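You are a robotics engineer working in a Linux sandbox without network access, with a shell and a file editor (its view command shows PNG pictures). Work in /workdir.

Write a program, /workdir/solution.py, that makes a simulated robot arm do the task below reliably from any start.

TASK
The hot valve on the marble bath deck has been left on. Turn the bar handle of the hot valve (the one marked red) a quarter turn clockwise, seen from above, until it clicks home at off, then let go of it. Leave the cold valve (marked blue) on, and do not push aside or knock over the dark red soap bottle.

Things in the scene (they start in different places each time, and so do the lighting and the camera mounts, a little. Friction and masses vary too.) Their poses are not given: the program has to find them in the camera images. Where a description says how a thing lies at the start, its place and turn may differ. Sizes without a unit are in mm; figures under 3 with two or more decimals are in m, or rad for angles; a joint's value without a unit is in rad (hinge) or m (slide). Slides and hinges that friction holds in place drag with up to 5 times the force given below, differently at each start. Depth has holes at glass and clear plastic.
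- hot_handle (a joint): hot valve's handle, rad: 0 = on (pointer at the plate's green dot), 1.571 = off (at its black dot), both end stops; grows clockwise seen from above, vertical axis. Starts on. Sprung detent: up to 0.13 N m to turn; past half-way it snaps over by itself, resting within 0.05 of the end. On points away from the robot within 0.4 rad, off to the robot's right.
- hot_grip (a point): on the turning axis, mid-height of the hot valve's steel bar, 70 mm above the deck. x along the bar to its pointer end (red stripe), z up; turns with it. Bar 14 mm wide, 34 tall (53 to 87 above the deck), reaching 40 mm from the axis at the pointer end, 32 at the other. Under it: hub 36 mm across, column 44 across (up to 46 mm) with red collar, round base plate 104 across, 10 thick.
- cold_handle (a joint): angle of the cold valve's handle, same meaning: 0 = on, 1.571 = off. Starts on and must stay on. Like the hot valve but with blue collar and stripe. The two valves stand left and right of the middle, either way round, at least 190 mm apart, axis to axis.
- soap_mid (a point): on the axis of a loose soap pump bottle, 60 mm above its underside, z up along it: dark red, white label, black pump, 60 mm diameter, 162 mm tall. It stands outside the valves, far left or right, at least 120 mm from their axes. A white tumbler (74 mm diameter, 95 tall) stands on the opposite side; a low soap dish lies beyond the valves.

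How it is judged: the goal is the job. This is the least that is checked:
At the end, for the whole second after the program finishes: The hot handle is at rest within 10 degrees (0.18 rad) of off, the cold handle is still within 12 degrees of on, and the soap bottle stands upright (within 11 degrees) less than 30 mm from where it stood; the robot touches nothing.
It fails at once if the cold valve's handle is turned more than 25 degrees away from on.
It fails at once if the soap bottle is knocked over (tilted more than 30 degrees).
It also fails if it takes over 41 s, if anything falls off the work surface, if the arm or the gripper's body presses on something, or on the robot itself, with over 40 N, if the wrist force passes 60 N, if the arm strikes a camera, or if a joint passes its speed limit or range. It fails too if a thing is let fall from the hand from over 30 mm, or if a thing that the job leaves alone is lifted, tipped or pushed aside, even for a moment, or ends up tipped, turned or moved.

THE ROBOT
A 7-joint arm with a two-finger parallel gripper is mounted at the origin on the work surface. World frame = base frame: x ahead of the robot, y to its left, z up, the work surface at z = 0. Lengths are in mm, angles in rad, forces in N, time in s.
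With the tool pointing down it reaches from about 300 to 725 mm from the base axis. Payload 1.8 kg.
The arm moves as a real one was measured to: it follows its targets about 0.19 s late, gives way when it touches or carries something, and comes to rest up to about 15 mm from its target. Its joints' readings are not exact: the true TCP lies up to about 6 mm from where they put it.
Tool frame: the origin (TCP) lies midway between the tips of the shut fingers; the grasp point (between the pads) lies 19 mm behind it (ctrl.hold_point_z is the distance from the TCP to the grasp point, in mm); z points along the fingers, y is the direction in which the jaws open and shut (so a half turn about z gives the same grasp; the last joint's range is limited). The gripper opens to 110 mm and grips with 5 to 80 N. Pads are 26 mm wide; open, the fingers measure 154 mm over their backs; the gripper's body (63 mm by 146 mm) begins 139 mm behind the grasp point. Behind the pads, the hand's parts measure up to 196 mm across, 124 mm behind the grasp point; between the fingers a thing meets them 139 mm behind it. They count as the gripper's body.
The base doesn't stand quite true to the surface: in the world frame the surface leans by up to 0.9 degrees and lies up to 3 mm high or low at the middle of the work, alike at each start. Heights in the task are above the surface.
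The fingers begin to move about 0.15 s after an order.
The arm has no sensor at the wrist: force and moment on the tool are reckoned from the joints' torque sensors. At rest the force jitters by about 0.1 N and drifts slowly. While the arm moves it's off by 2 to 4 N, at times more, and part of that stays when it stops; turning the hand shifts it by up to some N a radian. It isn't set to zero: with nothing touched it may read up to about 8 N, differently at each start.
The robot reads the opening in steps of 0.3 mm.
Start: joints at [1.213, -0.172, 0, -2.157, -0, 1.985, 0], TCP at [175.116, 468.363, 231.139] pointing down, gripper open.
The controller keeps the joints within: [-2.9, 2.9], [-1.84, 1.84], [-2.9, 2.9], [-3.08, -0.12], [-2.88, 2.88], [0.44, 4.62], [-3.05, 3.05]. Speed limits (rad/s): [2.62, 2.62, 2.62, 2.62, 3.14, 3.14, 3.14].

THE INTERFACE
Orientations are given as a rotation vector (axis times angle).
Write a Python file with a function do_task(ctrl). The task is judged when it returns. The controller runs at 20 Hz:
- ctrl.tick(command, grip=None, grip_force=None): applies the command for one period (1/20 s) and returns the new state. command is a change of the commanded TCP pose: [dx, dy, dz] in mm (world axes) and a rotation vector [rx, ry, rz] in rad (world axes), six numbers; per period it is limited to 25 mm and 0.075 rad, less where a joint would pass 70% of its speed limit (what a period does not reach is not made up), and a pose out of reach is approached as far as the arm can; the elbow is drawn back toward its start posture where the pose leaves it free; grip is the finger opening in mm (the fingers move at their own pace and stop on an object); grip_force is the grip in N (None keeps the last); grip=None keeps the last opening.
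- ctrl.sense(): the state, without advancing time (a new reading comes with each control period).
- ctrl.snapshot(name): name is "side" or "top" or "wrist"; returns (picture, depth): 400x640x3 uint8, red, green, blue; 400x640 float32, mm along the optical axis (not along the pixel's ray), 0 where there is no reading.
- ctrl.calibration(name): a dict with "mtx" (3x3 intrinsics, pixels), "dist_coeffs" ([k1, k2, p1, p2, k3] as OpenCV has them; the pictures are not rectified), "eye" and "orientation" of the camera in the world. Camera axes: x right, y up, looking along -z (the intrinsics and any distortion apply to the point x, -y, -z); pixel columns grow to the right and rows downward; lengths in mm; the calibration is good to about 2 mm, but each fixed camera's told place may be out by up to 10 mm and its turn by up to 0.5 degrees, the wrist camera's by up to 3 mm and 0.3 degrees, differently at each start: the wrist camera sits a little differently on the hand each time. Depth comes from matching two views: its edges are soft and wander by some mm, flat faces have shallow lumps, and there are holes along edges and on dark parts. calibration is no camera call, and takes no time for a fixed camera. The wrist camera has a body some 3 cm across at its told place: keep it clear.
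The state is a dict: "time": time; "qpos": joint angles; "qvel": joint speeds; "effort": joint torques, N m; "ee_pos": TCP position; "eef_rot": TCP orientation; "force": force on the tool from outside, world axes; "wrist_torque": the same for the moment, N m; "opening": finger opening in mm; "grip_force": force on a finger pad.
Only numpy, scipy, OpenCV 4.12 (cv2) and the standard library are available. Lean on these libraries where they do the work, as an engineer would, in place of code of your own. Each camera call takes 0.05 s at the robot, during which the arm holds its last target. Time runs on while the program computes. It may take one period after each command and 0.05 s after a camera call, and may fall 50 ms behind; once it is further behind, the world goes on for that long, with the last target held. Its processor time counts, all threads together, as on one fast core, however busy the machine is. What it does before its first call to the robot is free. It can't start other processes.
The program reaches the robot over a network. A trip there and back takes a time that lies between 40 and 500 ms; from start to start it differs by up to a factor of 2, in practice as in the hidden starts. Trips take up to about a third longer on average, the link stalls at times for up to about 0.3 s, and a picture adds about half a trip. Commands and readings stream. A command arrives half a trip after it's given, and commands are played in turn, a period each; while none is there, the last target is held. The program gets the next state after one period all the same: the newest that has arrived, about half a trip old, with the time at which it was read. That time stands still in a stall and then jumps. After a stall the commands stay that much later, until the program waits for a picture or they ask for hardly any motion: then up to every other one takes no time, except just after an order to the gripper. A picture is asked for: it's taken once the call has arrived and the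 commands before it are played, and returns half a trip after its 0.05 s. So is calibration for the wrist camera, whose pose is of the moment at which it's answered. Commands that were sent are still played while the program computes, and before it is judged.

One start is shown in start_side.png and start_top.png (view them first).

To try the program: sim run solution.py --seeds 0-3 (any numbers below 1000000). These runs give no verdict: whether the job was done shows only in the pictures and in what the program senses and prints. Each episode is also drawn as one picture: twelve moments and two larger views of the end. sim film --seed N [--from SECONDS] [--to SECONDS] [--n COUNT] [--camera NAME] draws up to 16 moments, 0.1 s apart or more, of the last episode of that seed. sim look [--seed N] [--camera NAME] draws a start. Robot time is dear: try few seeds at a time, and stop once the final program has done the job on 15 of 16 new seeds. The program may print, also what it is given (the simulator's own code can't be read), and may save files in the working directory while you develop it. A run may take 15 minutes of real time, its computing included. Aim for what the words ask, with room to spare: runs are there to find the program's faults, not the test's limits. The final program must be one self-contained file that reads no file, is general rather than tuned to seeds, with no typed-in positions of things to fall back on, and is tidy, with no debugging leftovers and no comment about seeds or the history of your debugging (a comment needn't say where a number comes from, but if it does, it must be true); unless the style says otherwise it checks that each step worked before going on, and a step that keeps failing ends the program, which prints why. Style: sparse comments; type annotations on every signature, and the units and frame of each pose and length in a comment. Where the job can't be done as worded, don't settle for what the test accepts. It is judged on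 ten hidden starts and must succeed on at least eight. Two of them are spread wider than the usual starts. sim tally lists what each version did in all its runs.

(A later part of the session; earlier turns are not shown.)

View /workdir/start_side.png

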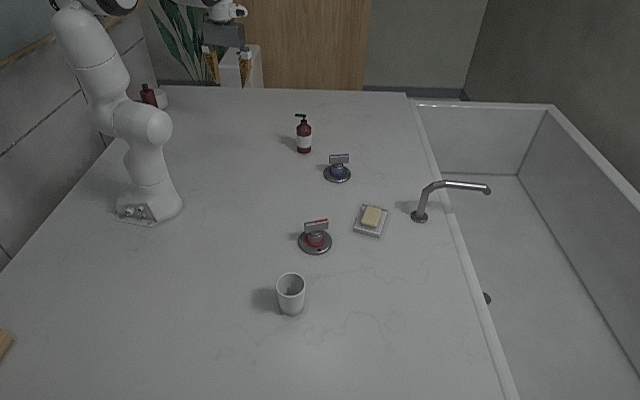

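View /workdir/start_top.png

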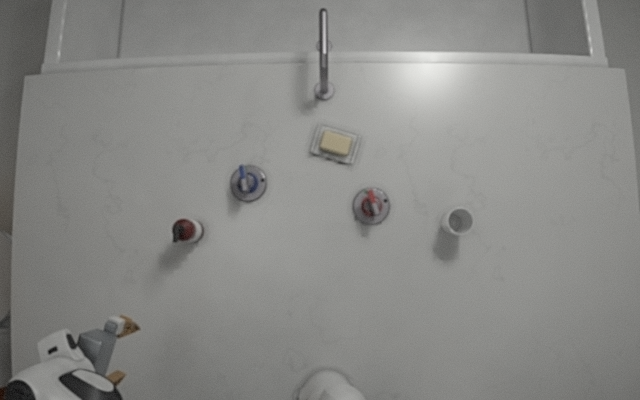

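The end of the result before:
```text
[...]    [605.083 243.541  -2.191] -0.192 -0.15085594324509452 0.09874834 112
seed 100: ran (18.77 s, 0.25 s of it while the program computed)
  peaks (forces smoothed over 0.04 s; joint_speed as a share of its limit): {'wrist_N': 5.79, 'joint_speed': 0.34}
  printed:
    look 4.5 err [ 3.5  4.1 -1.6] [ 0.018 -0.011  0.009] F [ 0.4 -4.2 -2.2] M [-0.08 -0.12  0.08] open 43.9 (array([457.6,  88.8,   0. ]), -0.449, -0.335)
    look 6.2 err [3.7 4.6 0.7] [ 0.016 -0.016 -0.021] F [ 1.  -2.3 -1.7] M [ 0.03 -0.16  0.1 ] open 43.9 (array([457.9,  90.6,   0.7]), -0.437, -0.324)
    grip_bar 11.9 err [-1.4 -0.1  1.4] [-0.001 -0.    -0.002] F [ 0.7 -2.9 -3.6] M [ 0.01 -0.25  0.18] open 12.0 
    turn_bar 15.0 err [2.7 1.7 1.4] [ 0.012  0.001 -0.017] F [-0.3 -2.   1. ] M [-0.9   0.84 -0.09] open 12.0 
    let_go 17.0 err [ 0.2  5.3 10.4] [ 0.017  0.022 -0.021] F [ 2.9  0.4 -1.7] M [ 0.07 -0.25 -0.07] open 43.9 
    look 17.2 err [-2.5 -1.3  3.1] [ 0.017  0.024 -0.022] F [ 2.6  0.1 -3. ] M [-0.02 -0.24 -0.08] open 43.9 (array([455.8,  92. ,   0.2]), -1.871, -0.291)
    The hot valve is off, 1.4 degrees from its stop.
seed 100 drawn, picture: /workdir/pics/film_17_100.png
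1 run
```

```bash
cd /workdir; sim run solution.py --seeds 200-207
```

```text
seed 200: ran (19.27 s, 0.25 s of it while the program computed)
  peaks (forces smoothed over 0.04 s; joint_speed as a share of its limit): {'wrist_N': 3.55, 'joint_speed': 0.28}
  printed:
    The hot valve is off, 2.3 degrees from its stop.
seed 201: ran (21.42 s, 0.27 s of it while the program computed)
  peaks (forces smoothed over 0.04 s; joint_speed as a share of its limit): {'wrist_N': 3.37, 'joint_speed': 0.29}
  printed:
    The hot valve is off, 0.4 degrees from its stop.
seed 202: ran (19.67 s, 0.27 s of it while the program computed)
  peaks (forces smoothed over 0.04 s; joint_speed as a share of its limit): {'wrist_N': 4.96, 'joint_speed': 0.27}
  printed:
    The hot valve is off, 2.3 degrees from its stop.
seed 203: ran (19.85 s, 0.23 s of it while the program computed)
  peaks (forces smoothed over 0.04 s; joint_speed as a share of its limit): {'wrist_N': 6.36, 'joint_speed': 0.28}
  printed:
    The hot valve is off, 1.6 degrees from its stop.
seed 204: ran (20.92 s, 0.23 s of it while the program computed)
  peaks (forces smoothed over 0.04 s; joint_speed as a share of its limit): {'wrist_N': 2.86, 'joint_speed': 0.35}
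  printed:
    The hot valve is off, 0.6 degrees from its stop.
seed 205: ran (22.98 s, 0.28 s of it while the program computed)
  peaks (forces smoothed over 0.04 s; joint_speed as a share of its limit): {'wrist_N': 4.03, 'joint_speed': 0.38}
  printed:
    The hot valve is off, 0.6 degrees from its stop.
seed 206: ran (21.67 s, 0.28 s of it while the program computed)
  peaks (forces smoothed over 0.04 s; joint_speed as a share of its limit): {'wrist_N': 4.61, 'joint_speed': 0.38}
  printed:
    The hot valve is off, 2.5 degrees from its stop.
seed 207: ran (18.62 s, 0.23 s of it while the program computed)
  peaks (forces smoothed over 0.04 s; joint_speed as a share of its limit): {'wrist_N': 8.99, 'joint_speed': 0.29}
  printed:
    The hot valve is off, 0.7 degrees from its stop.
seed 200 drawn, picture: /workdir/pics/film_25_200.png
seed 201 drawn, picture: /workdir/pics/film_25_201.png
seed 202 drawn, picture: /workdir/pics/film_25_202.png
seed 203 drawn, picture: /workdir/pics/film_25_203.png
seed 204 drawn, picture: /workdir/pics/film_25_204.png
seed 205 drawn, picture: /workdir/pics/film_25_205.png
seed 206 drawn, picture: /workdir/pics/film_25_206.png
seed 207 drawn, picture: /workdir/pics/film_25_207.png
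8 run
```

```bash
cd /workdir; sim run solution.py --seeds 208-215 | grep -v drawn; cat > m.py <<'E'
import cv2,glob,numpy as np
for n,rng in enumerate((range(200,208),range(208,216))):
    T=[]
    for s in rng:
        im=cv2.imread(glob.glob(f"pics/film_*_{s}.png")[0])
        side=np.vstack([im[40:200,80:240],im[490:650,980:1140]])
        t=np.hstack([cv2.resize(side,(200,400)),cv2.resize(im[750:1000,220:440],(352,400)),im[700:1100,680:1120]])
        cv2.putText(t,str(s),(210,20),0,.7,(0,255,255),2);T.append(t)
    cv2.imwrite(f"m{n}.png",np.vstack([np.hstack(T[i:i+2]) for i in range(0,8,2)]))
E
python3 m.py
```

View /workdir/m0.png

View /workdir/m1.png

```text
seed 208: ran (20.22 s, 0.26 s of it while the program computed)
  peaks (forces smoothed over 0.04 s; joint_speed as a share of its limit): {'wrist_N': 5.87, 'joint_speed': 0.27}
  printed:
    The hot valve is off, 0.3 degrees from its stop.
seed 209: ran (21.61 s, 0.25 s of it while the program computed)
  peaks (forces smoothed over 0.04 s; joint_speed as a share of its limit): {'wrist_N': 6.36, 'joint_speed': 0.28}
  printed:
    The hot valve is off, 0.1 degrees from its stop.
seed 210: ran (21.62 s, 0.28 s of it while the program computed)
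  peaks (forces smoothed over 0.04 s; joint_speed as a share of its limit): {'wrist_N': 9.66, 'joint_speed': 0.28}
  printed:
    The hot valve is off, 0.8 degrees from its stop.
seed 211: ran (19.92 s, 0.23 s of it while the program computed)
  peaks (forces smoothed over 0.04 s; joint_speed as a share of its limit): {'wrist_N': 7.71, 'joint_speed': 0.29}
  printed:
    The hot valve is off, 0.9 degrees from its stop.
seed 212: ran (21.89 s, 0.23 s of it while the program computed)
  peaks (forces smoothed over 0.04 s; joint_speed as a share of its limit): {'wrist_N': 2.83, 'joint_speed': 0.31}
  printed:
    The hot valve is off, 1.4 degrees from its stop.
seed 213: ran (21.92 s, 0.23 s of it while the program computed)
  peaks (forces smoothed over 0.04 s; joint_speed as a share of its limit): {'wrist_N': 5.35, 'joint_speed': 0.28}
  printed:
    The hot valve is off, 0.9 degrees from its stop.
seed 214: ran (19.93 s, 0.23 s of it while the program computed)
  peaks (forces smoothed over 0.04 s; joint_speed as a share of its limit): {'wrist_N': 6.66, 'joint_speed': 0.27}
  printed:
    The hot valve is off, 1.4 degrees from its stop.
seed 215: ran (20.25 s, 0.24 s of it while the program computed)
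  peaks (forces smoothed over 0.04 s; joint_speed as a share of its limit): {'wrist_N': 6.19, 'joint_speed': 0.28}
  printed:
    The hot valve is off, 1.2 degrees from its stop.
8 run
```

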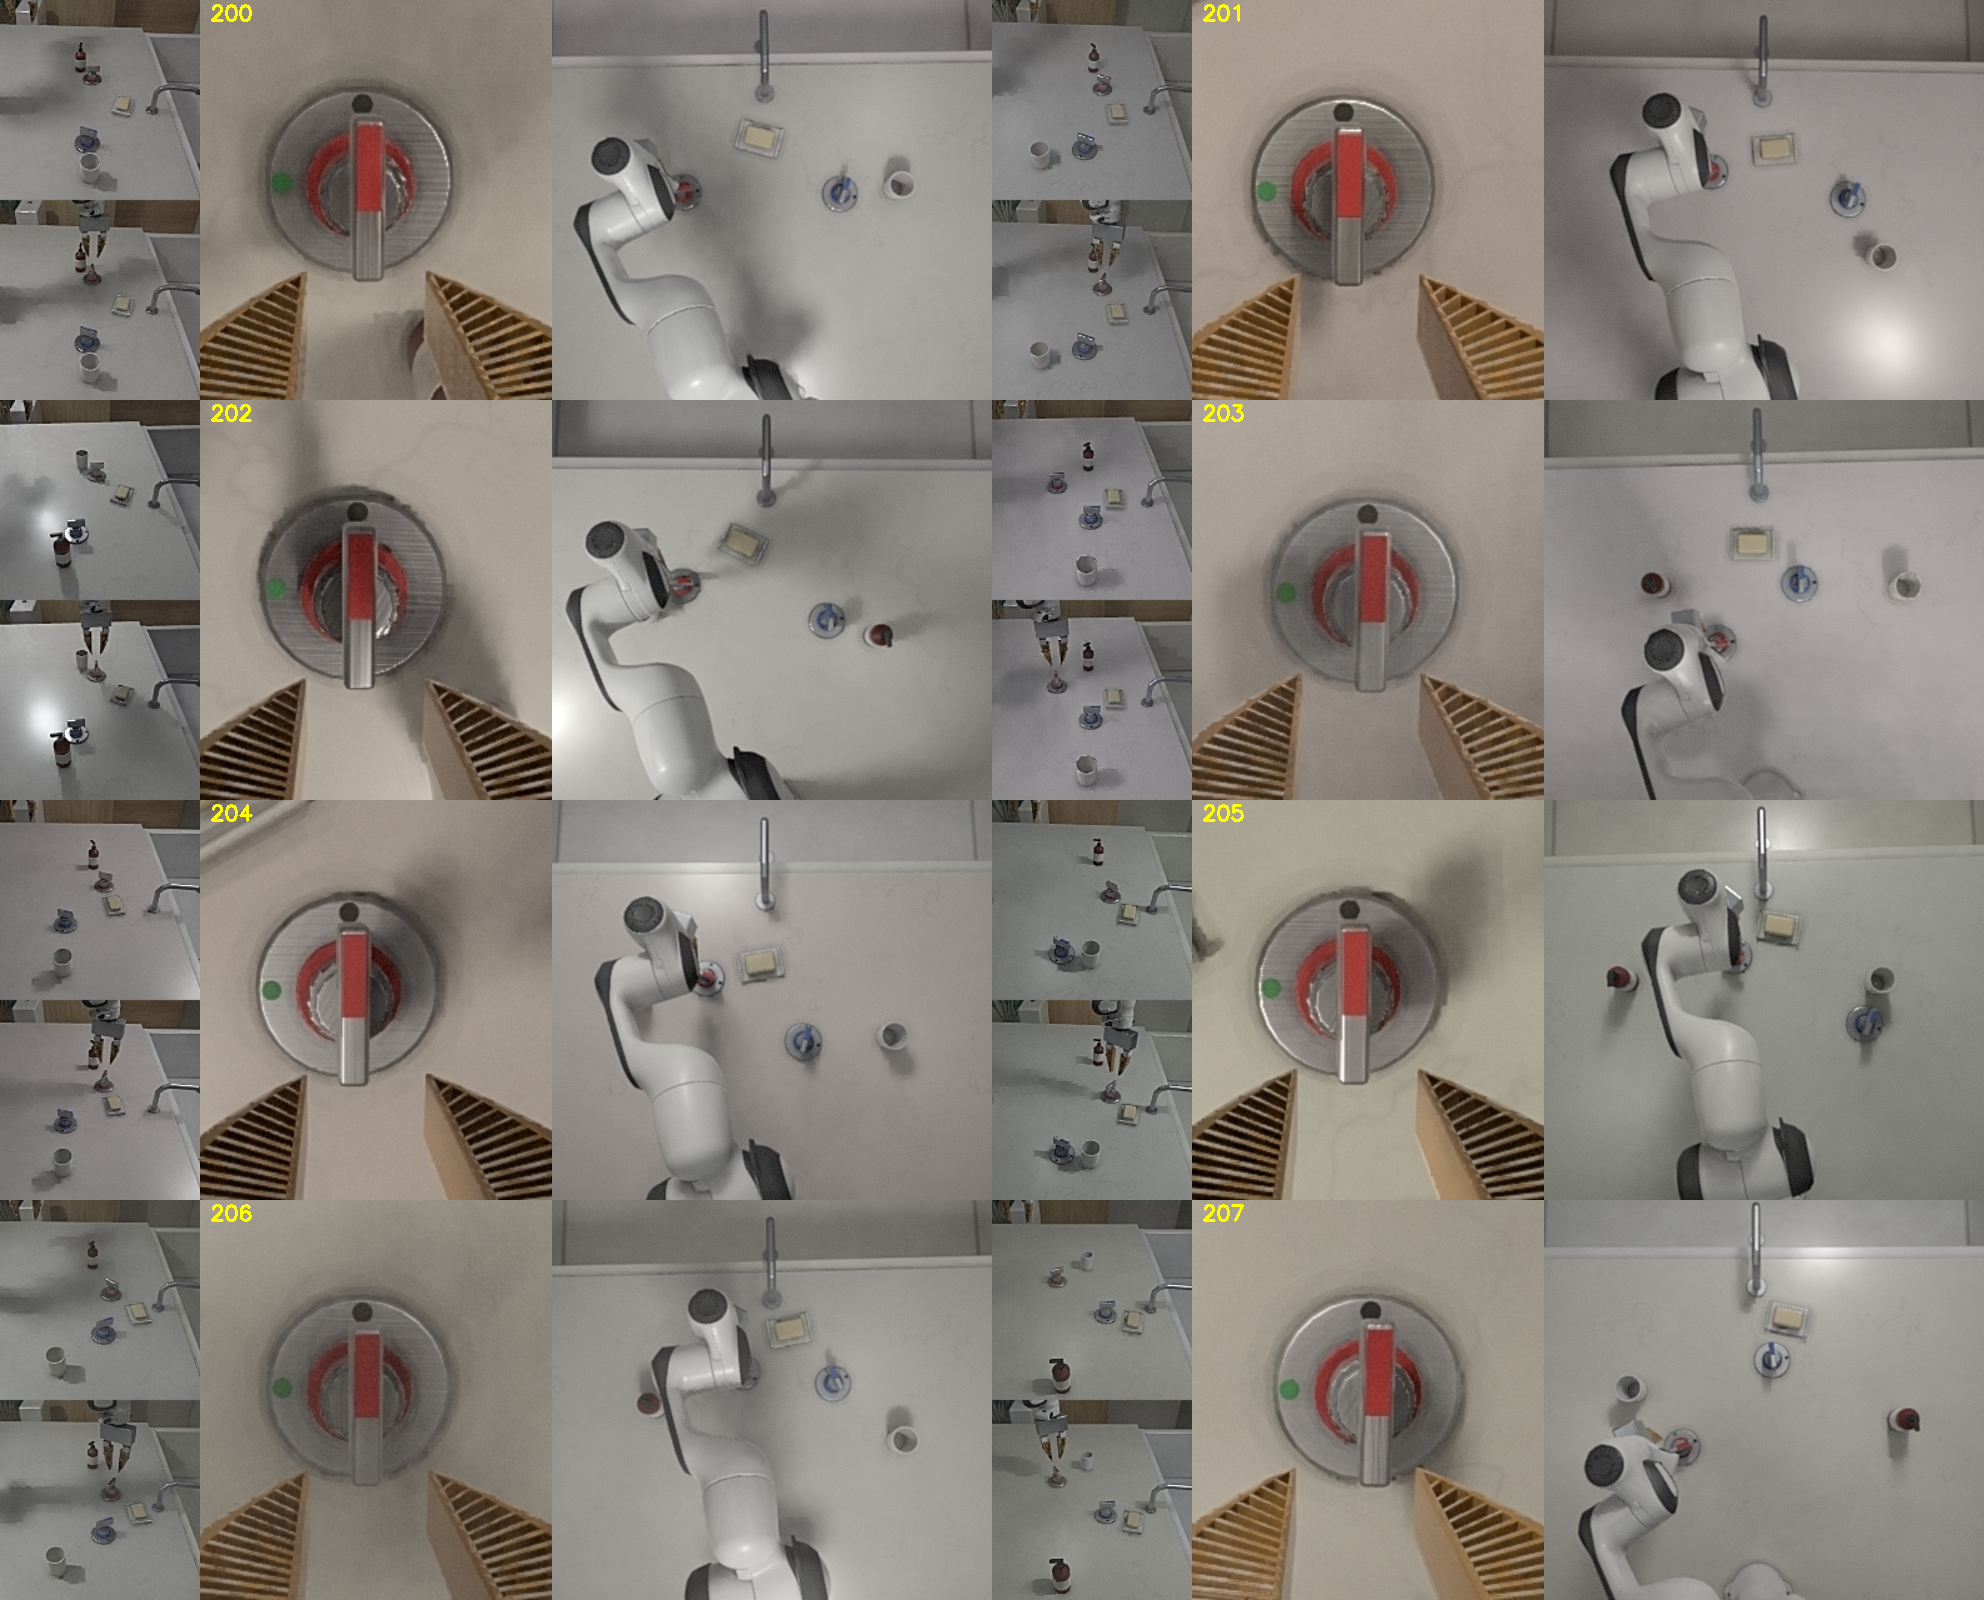

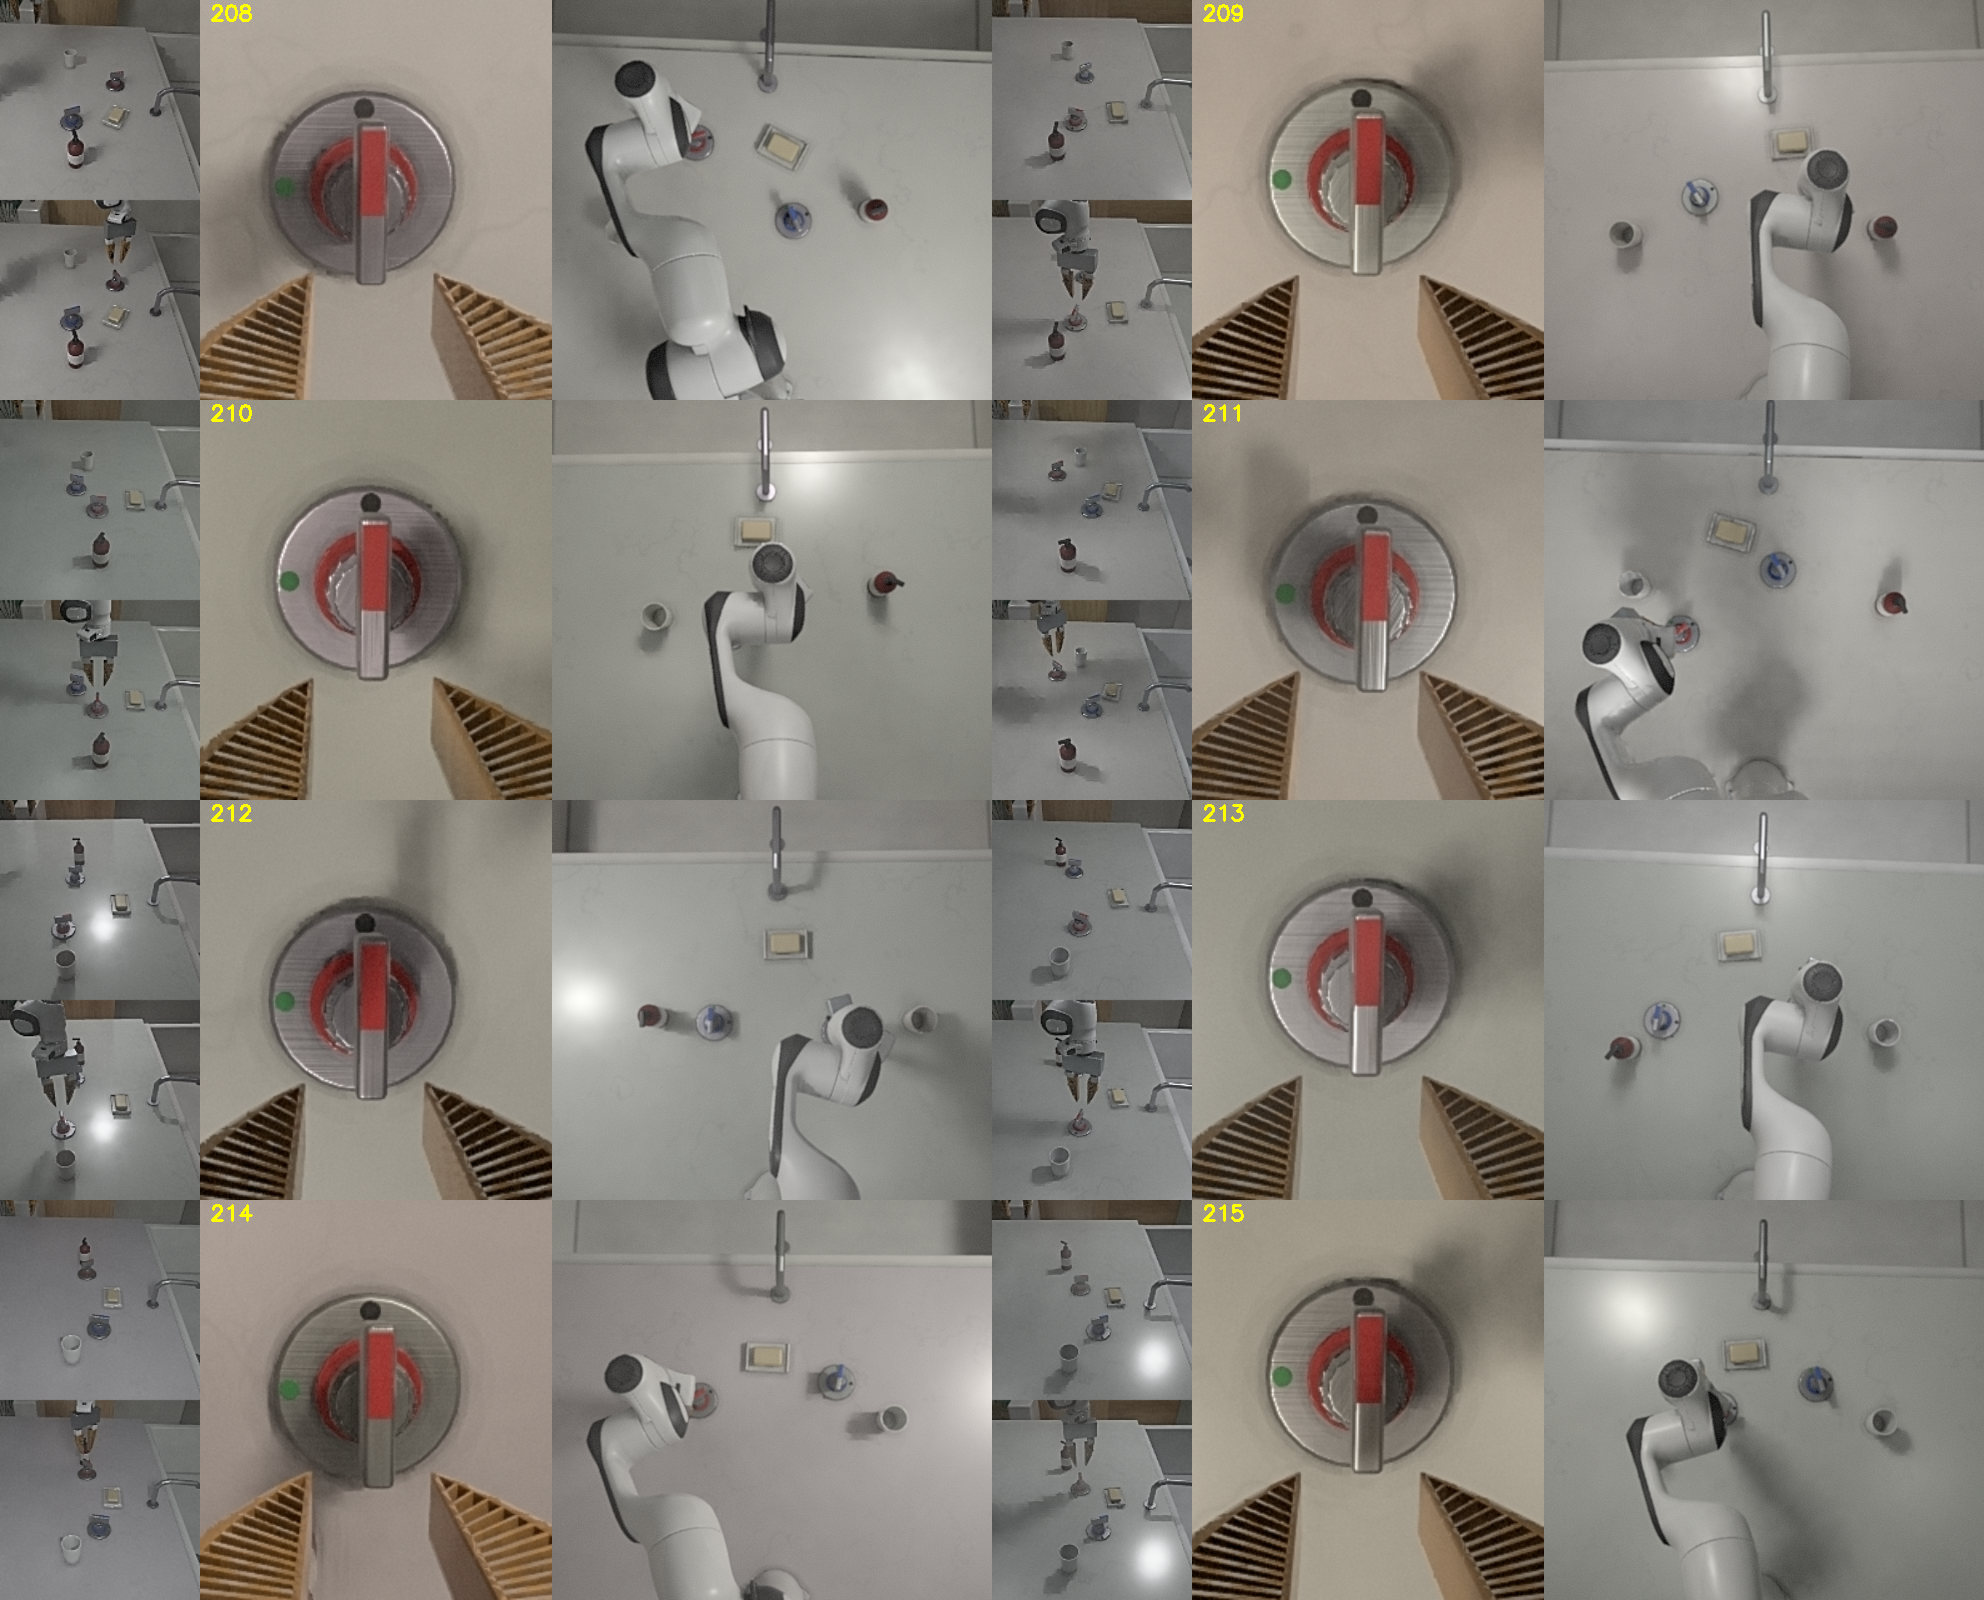

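```bash
cd /workdir; sim film --seed 214 --from 3 --n 12 --camera wrist; sim tally; rm -rf data probe.py per.py v.py v.png dbg.py tail.py m.py m0.png m1.png __pycache__; cp "$(ls -t pics/* | head -1)" /tmp/last.png; awk 'length>100' solution.py; ls
```

View /tmp/last.png

```text
picture: /workdir/pics/part_0_214.png
version 1, probe.py: 3 runs, on seeds 0-2; peak wrist force 0 N, highest fall 0 mm, largest shift of a thing to be left alone 0 mm
version 2, probe.py: 3 runs, on seeds 3-5; peak wrist force 1 N, highest fall 0 mm, largest shift of a thing to be left alone 0 mm
version 3, dbg.py: 3 runs, on seeds 0-2; peak wrist force 5 N, highest fall 0 mm, largest shift of a thing to be left alone 0 mm
version 4, solution.py: 6 runs, on seeds 100-105; peak wrist force 11 N, highest fall 0 mm, largest shift of a thing to be left alone 0 mm
version 5, dbg.py: 1 runs, on seeds 100; peak wrist force 6 N, highest fall 0 mm, largest shift of a thing to be left alone 0 mm
version 6, dbg.py: 1 runs, on seeds 100; peak wrist force 6 N, highest fall 0 mm, largest shift of a thing to be left alone 0 mm
version 7, solution.py as it stands: 16 runs, on seeds 200-215; peak wrist force 10 N, highest fall 0 mm, largest shift of a thing to be left alone 0 mm
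pics
solution.py
start_side.png
start_top.png
```

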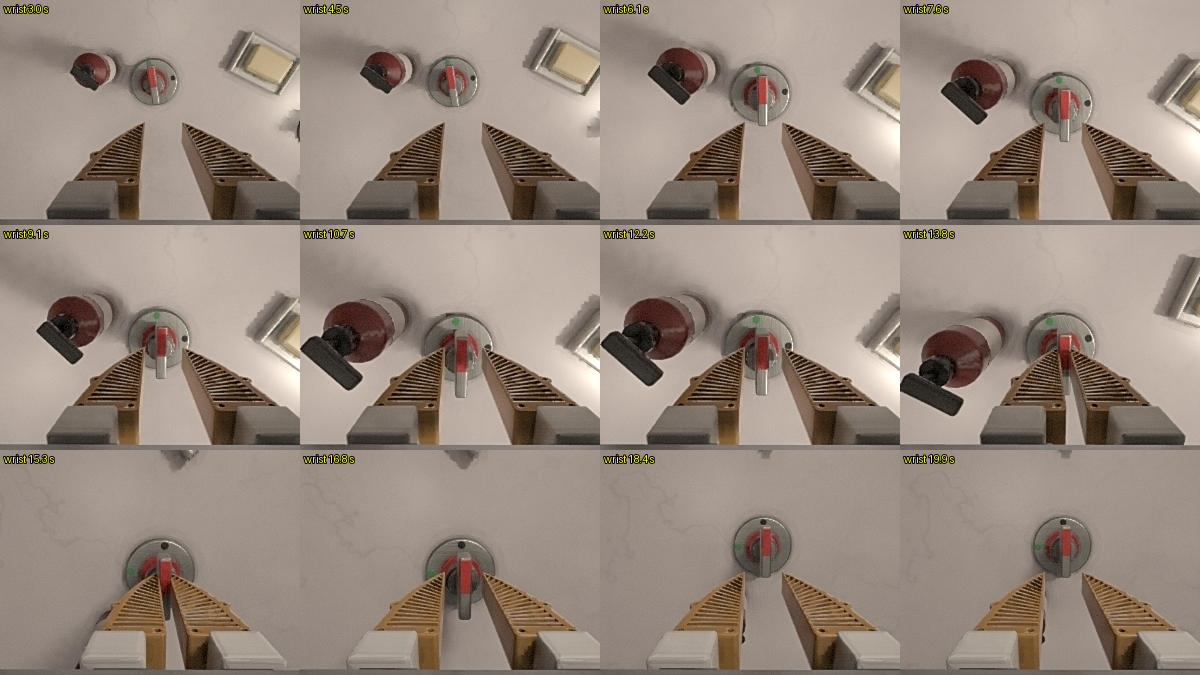

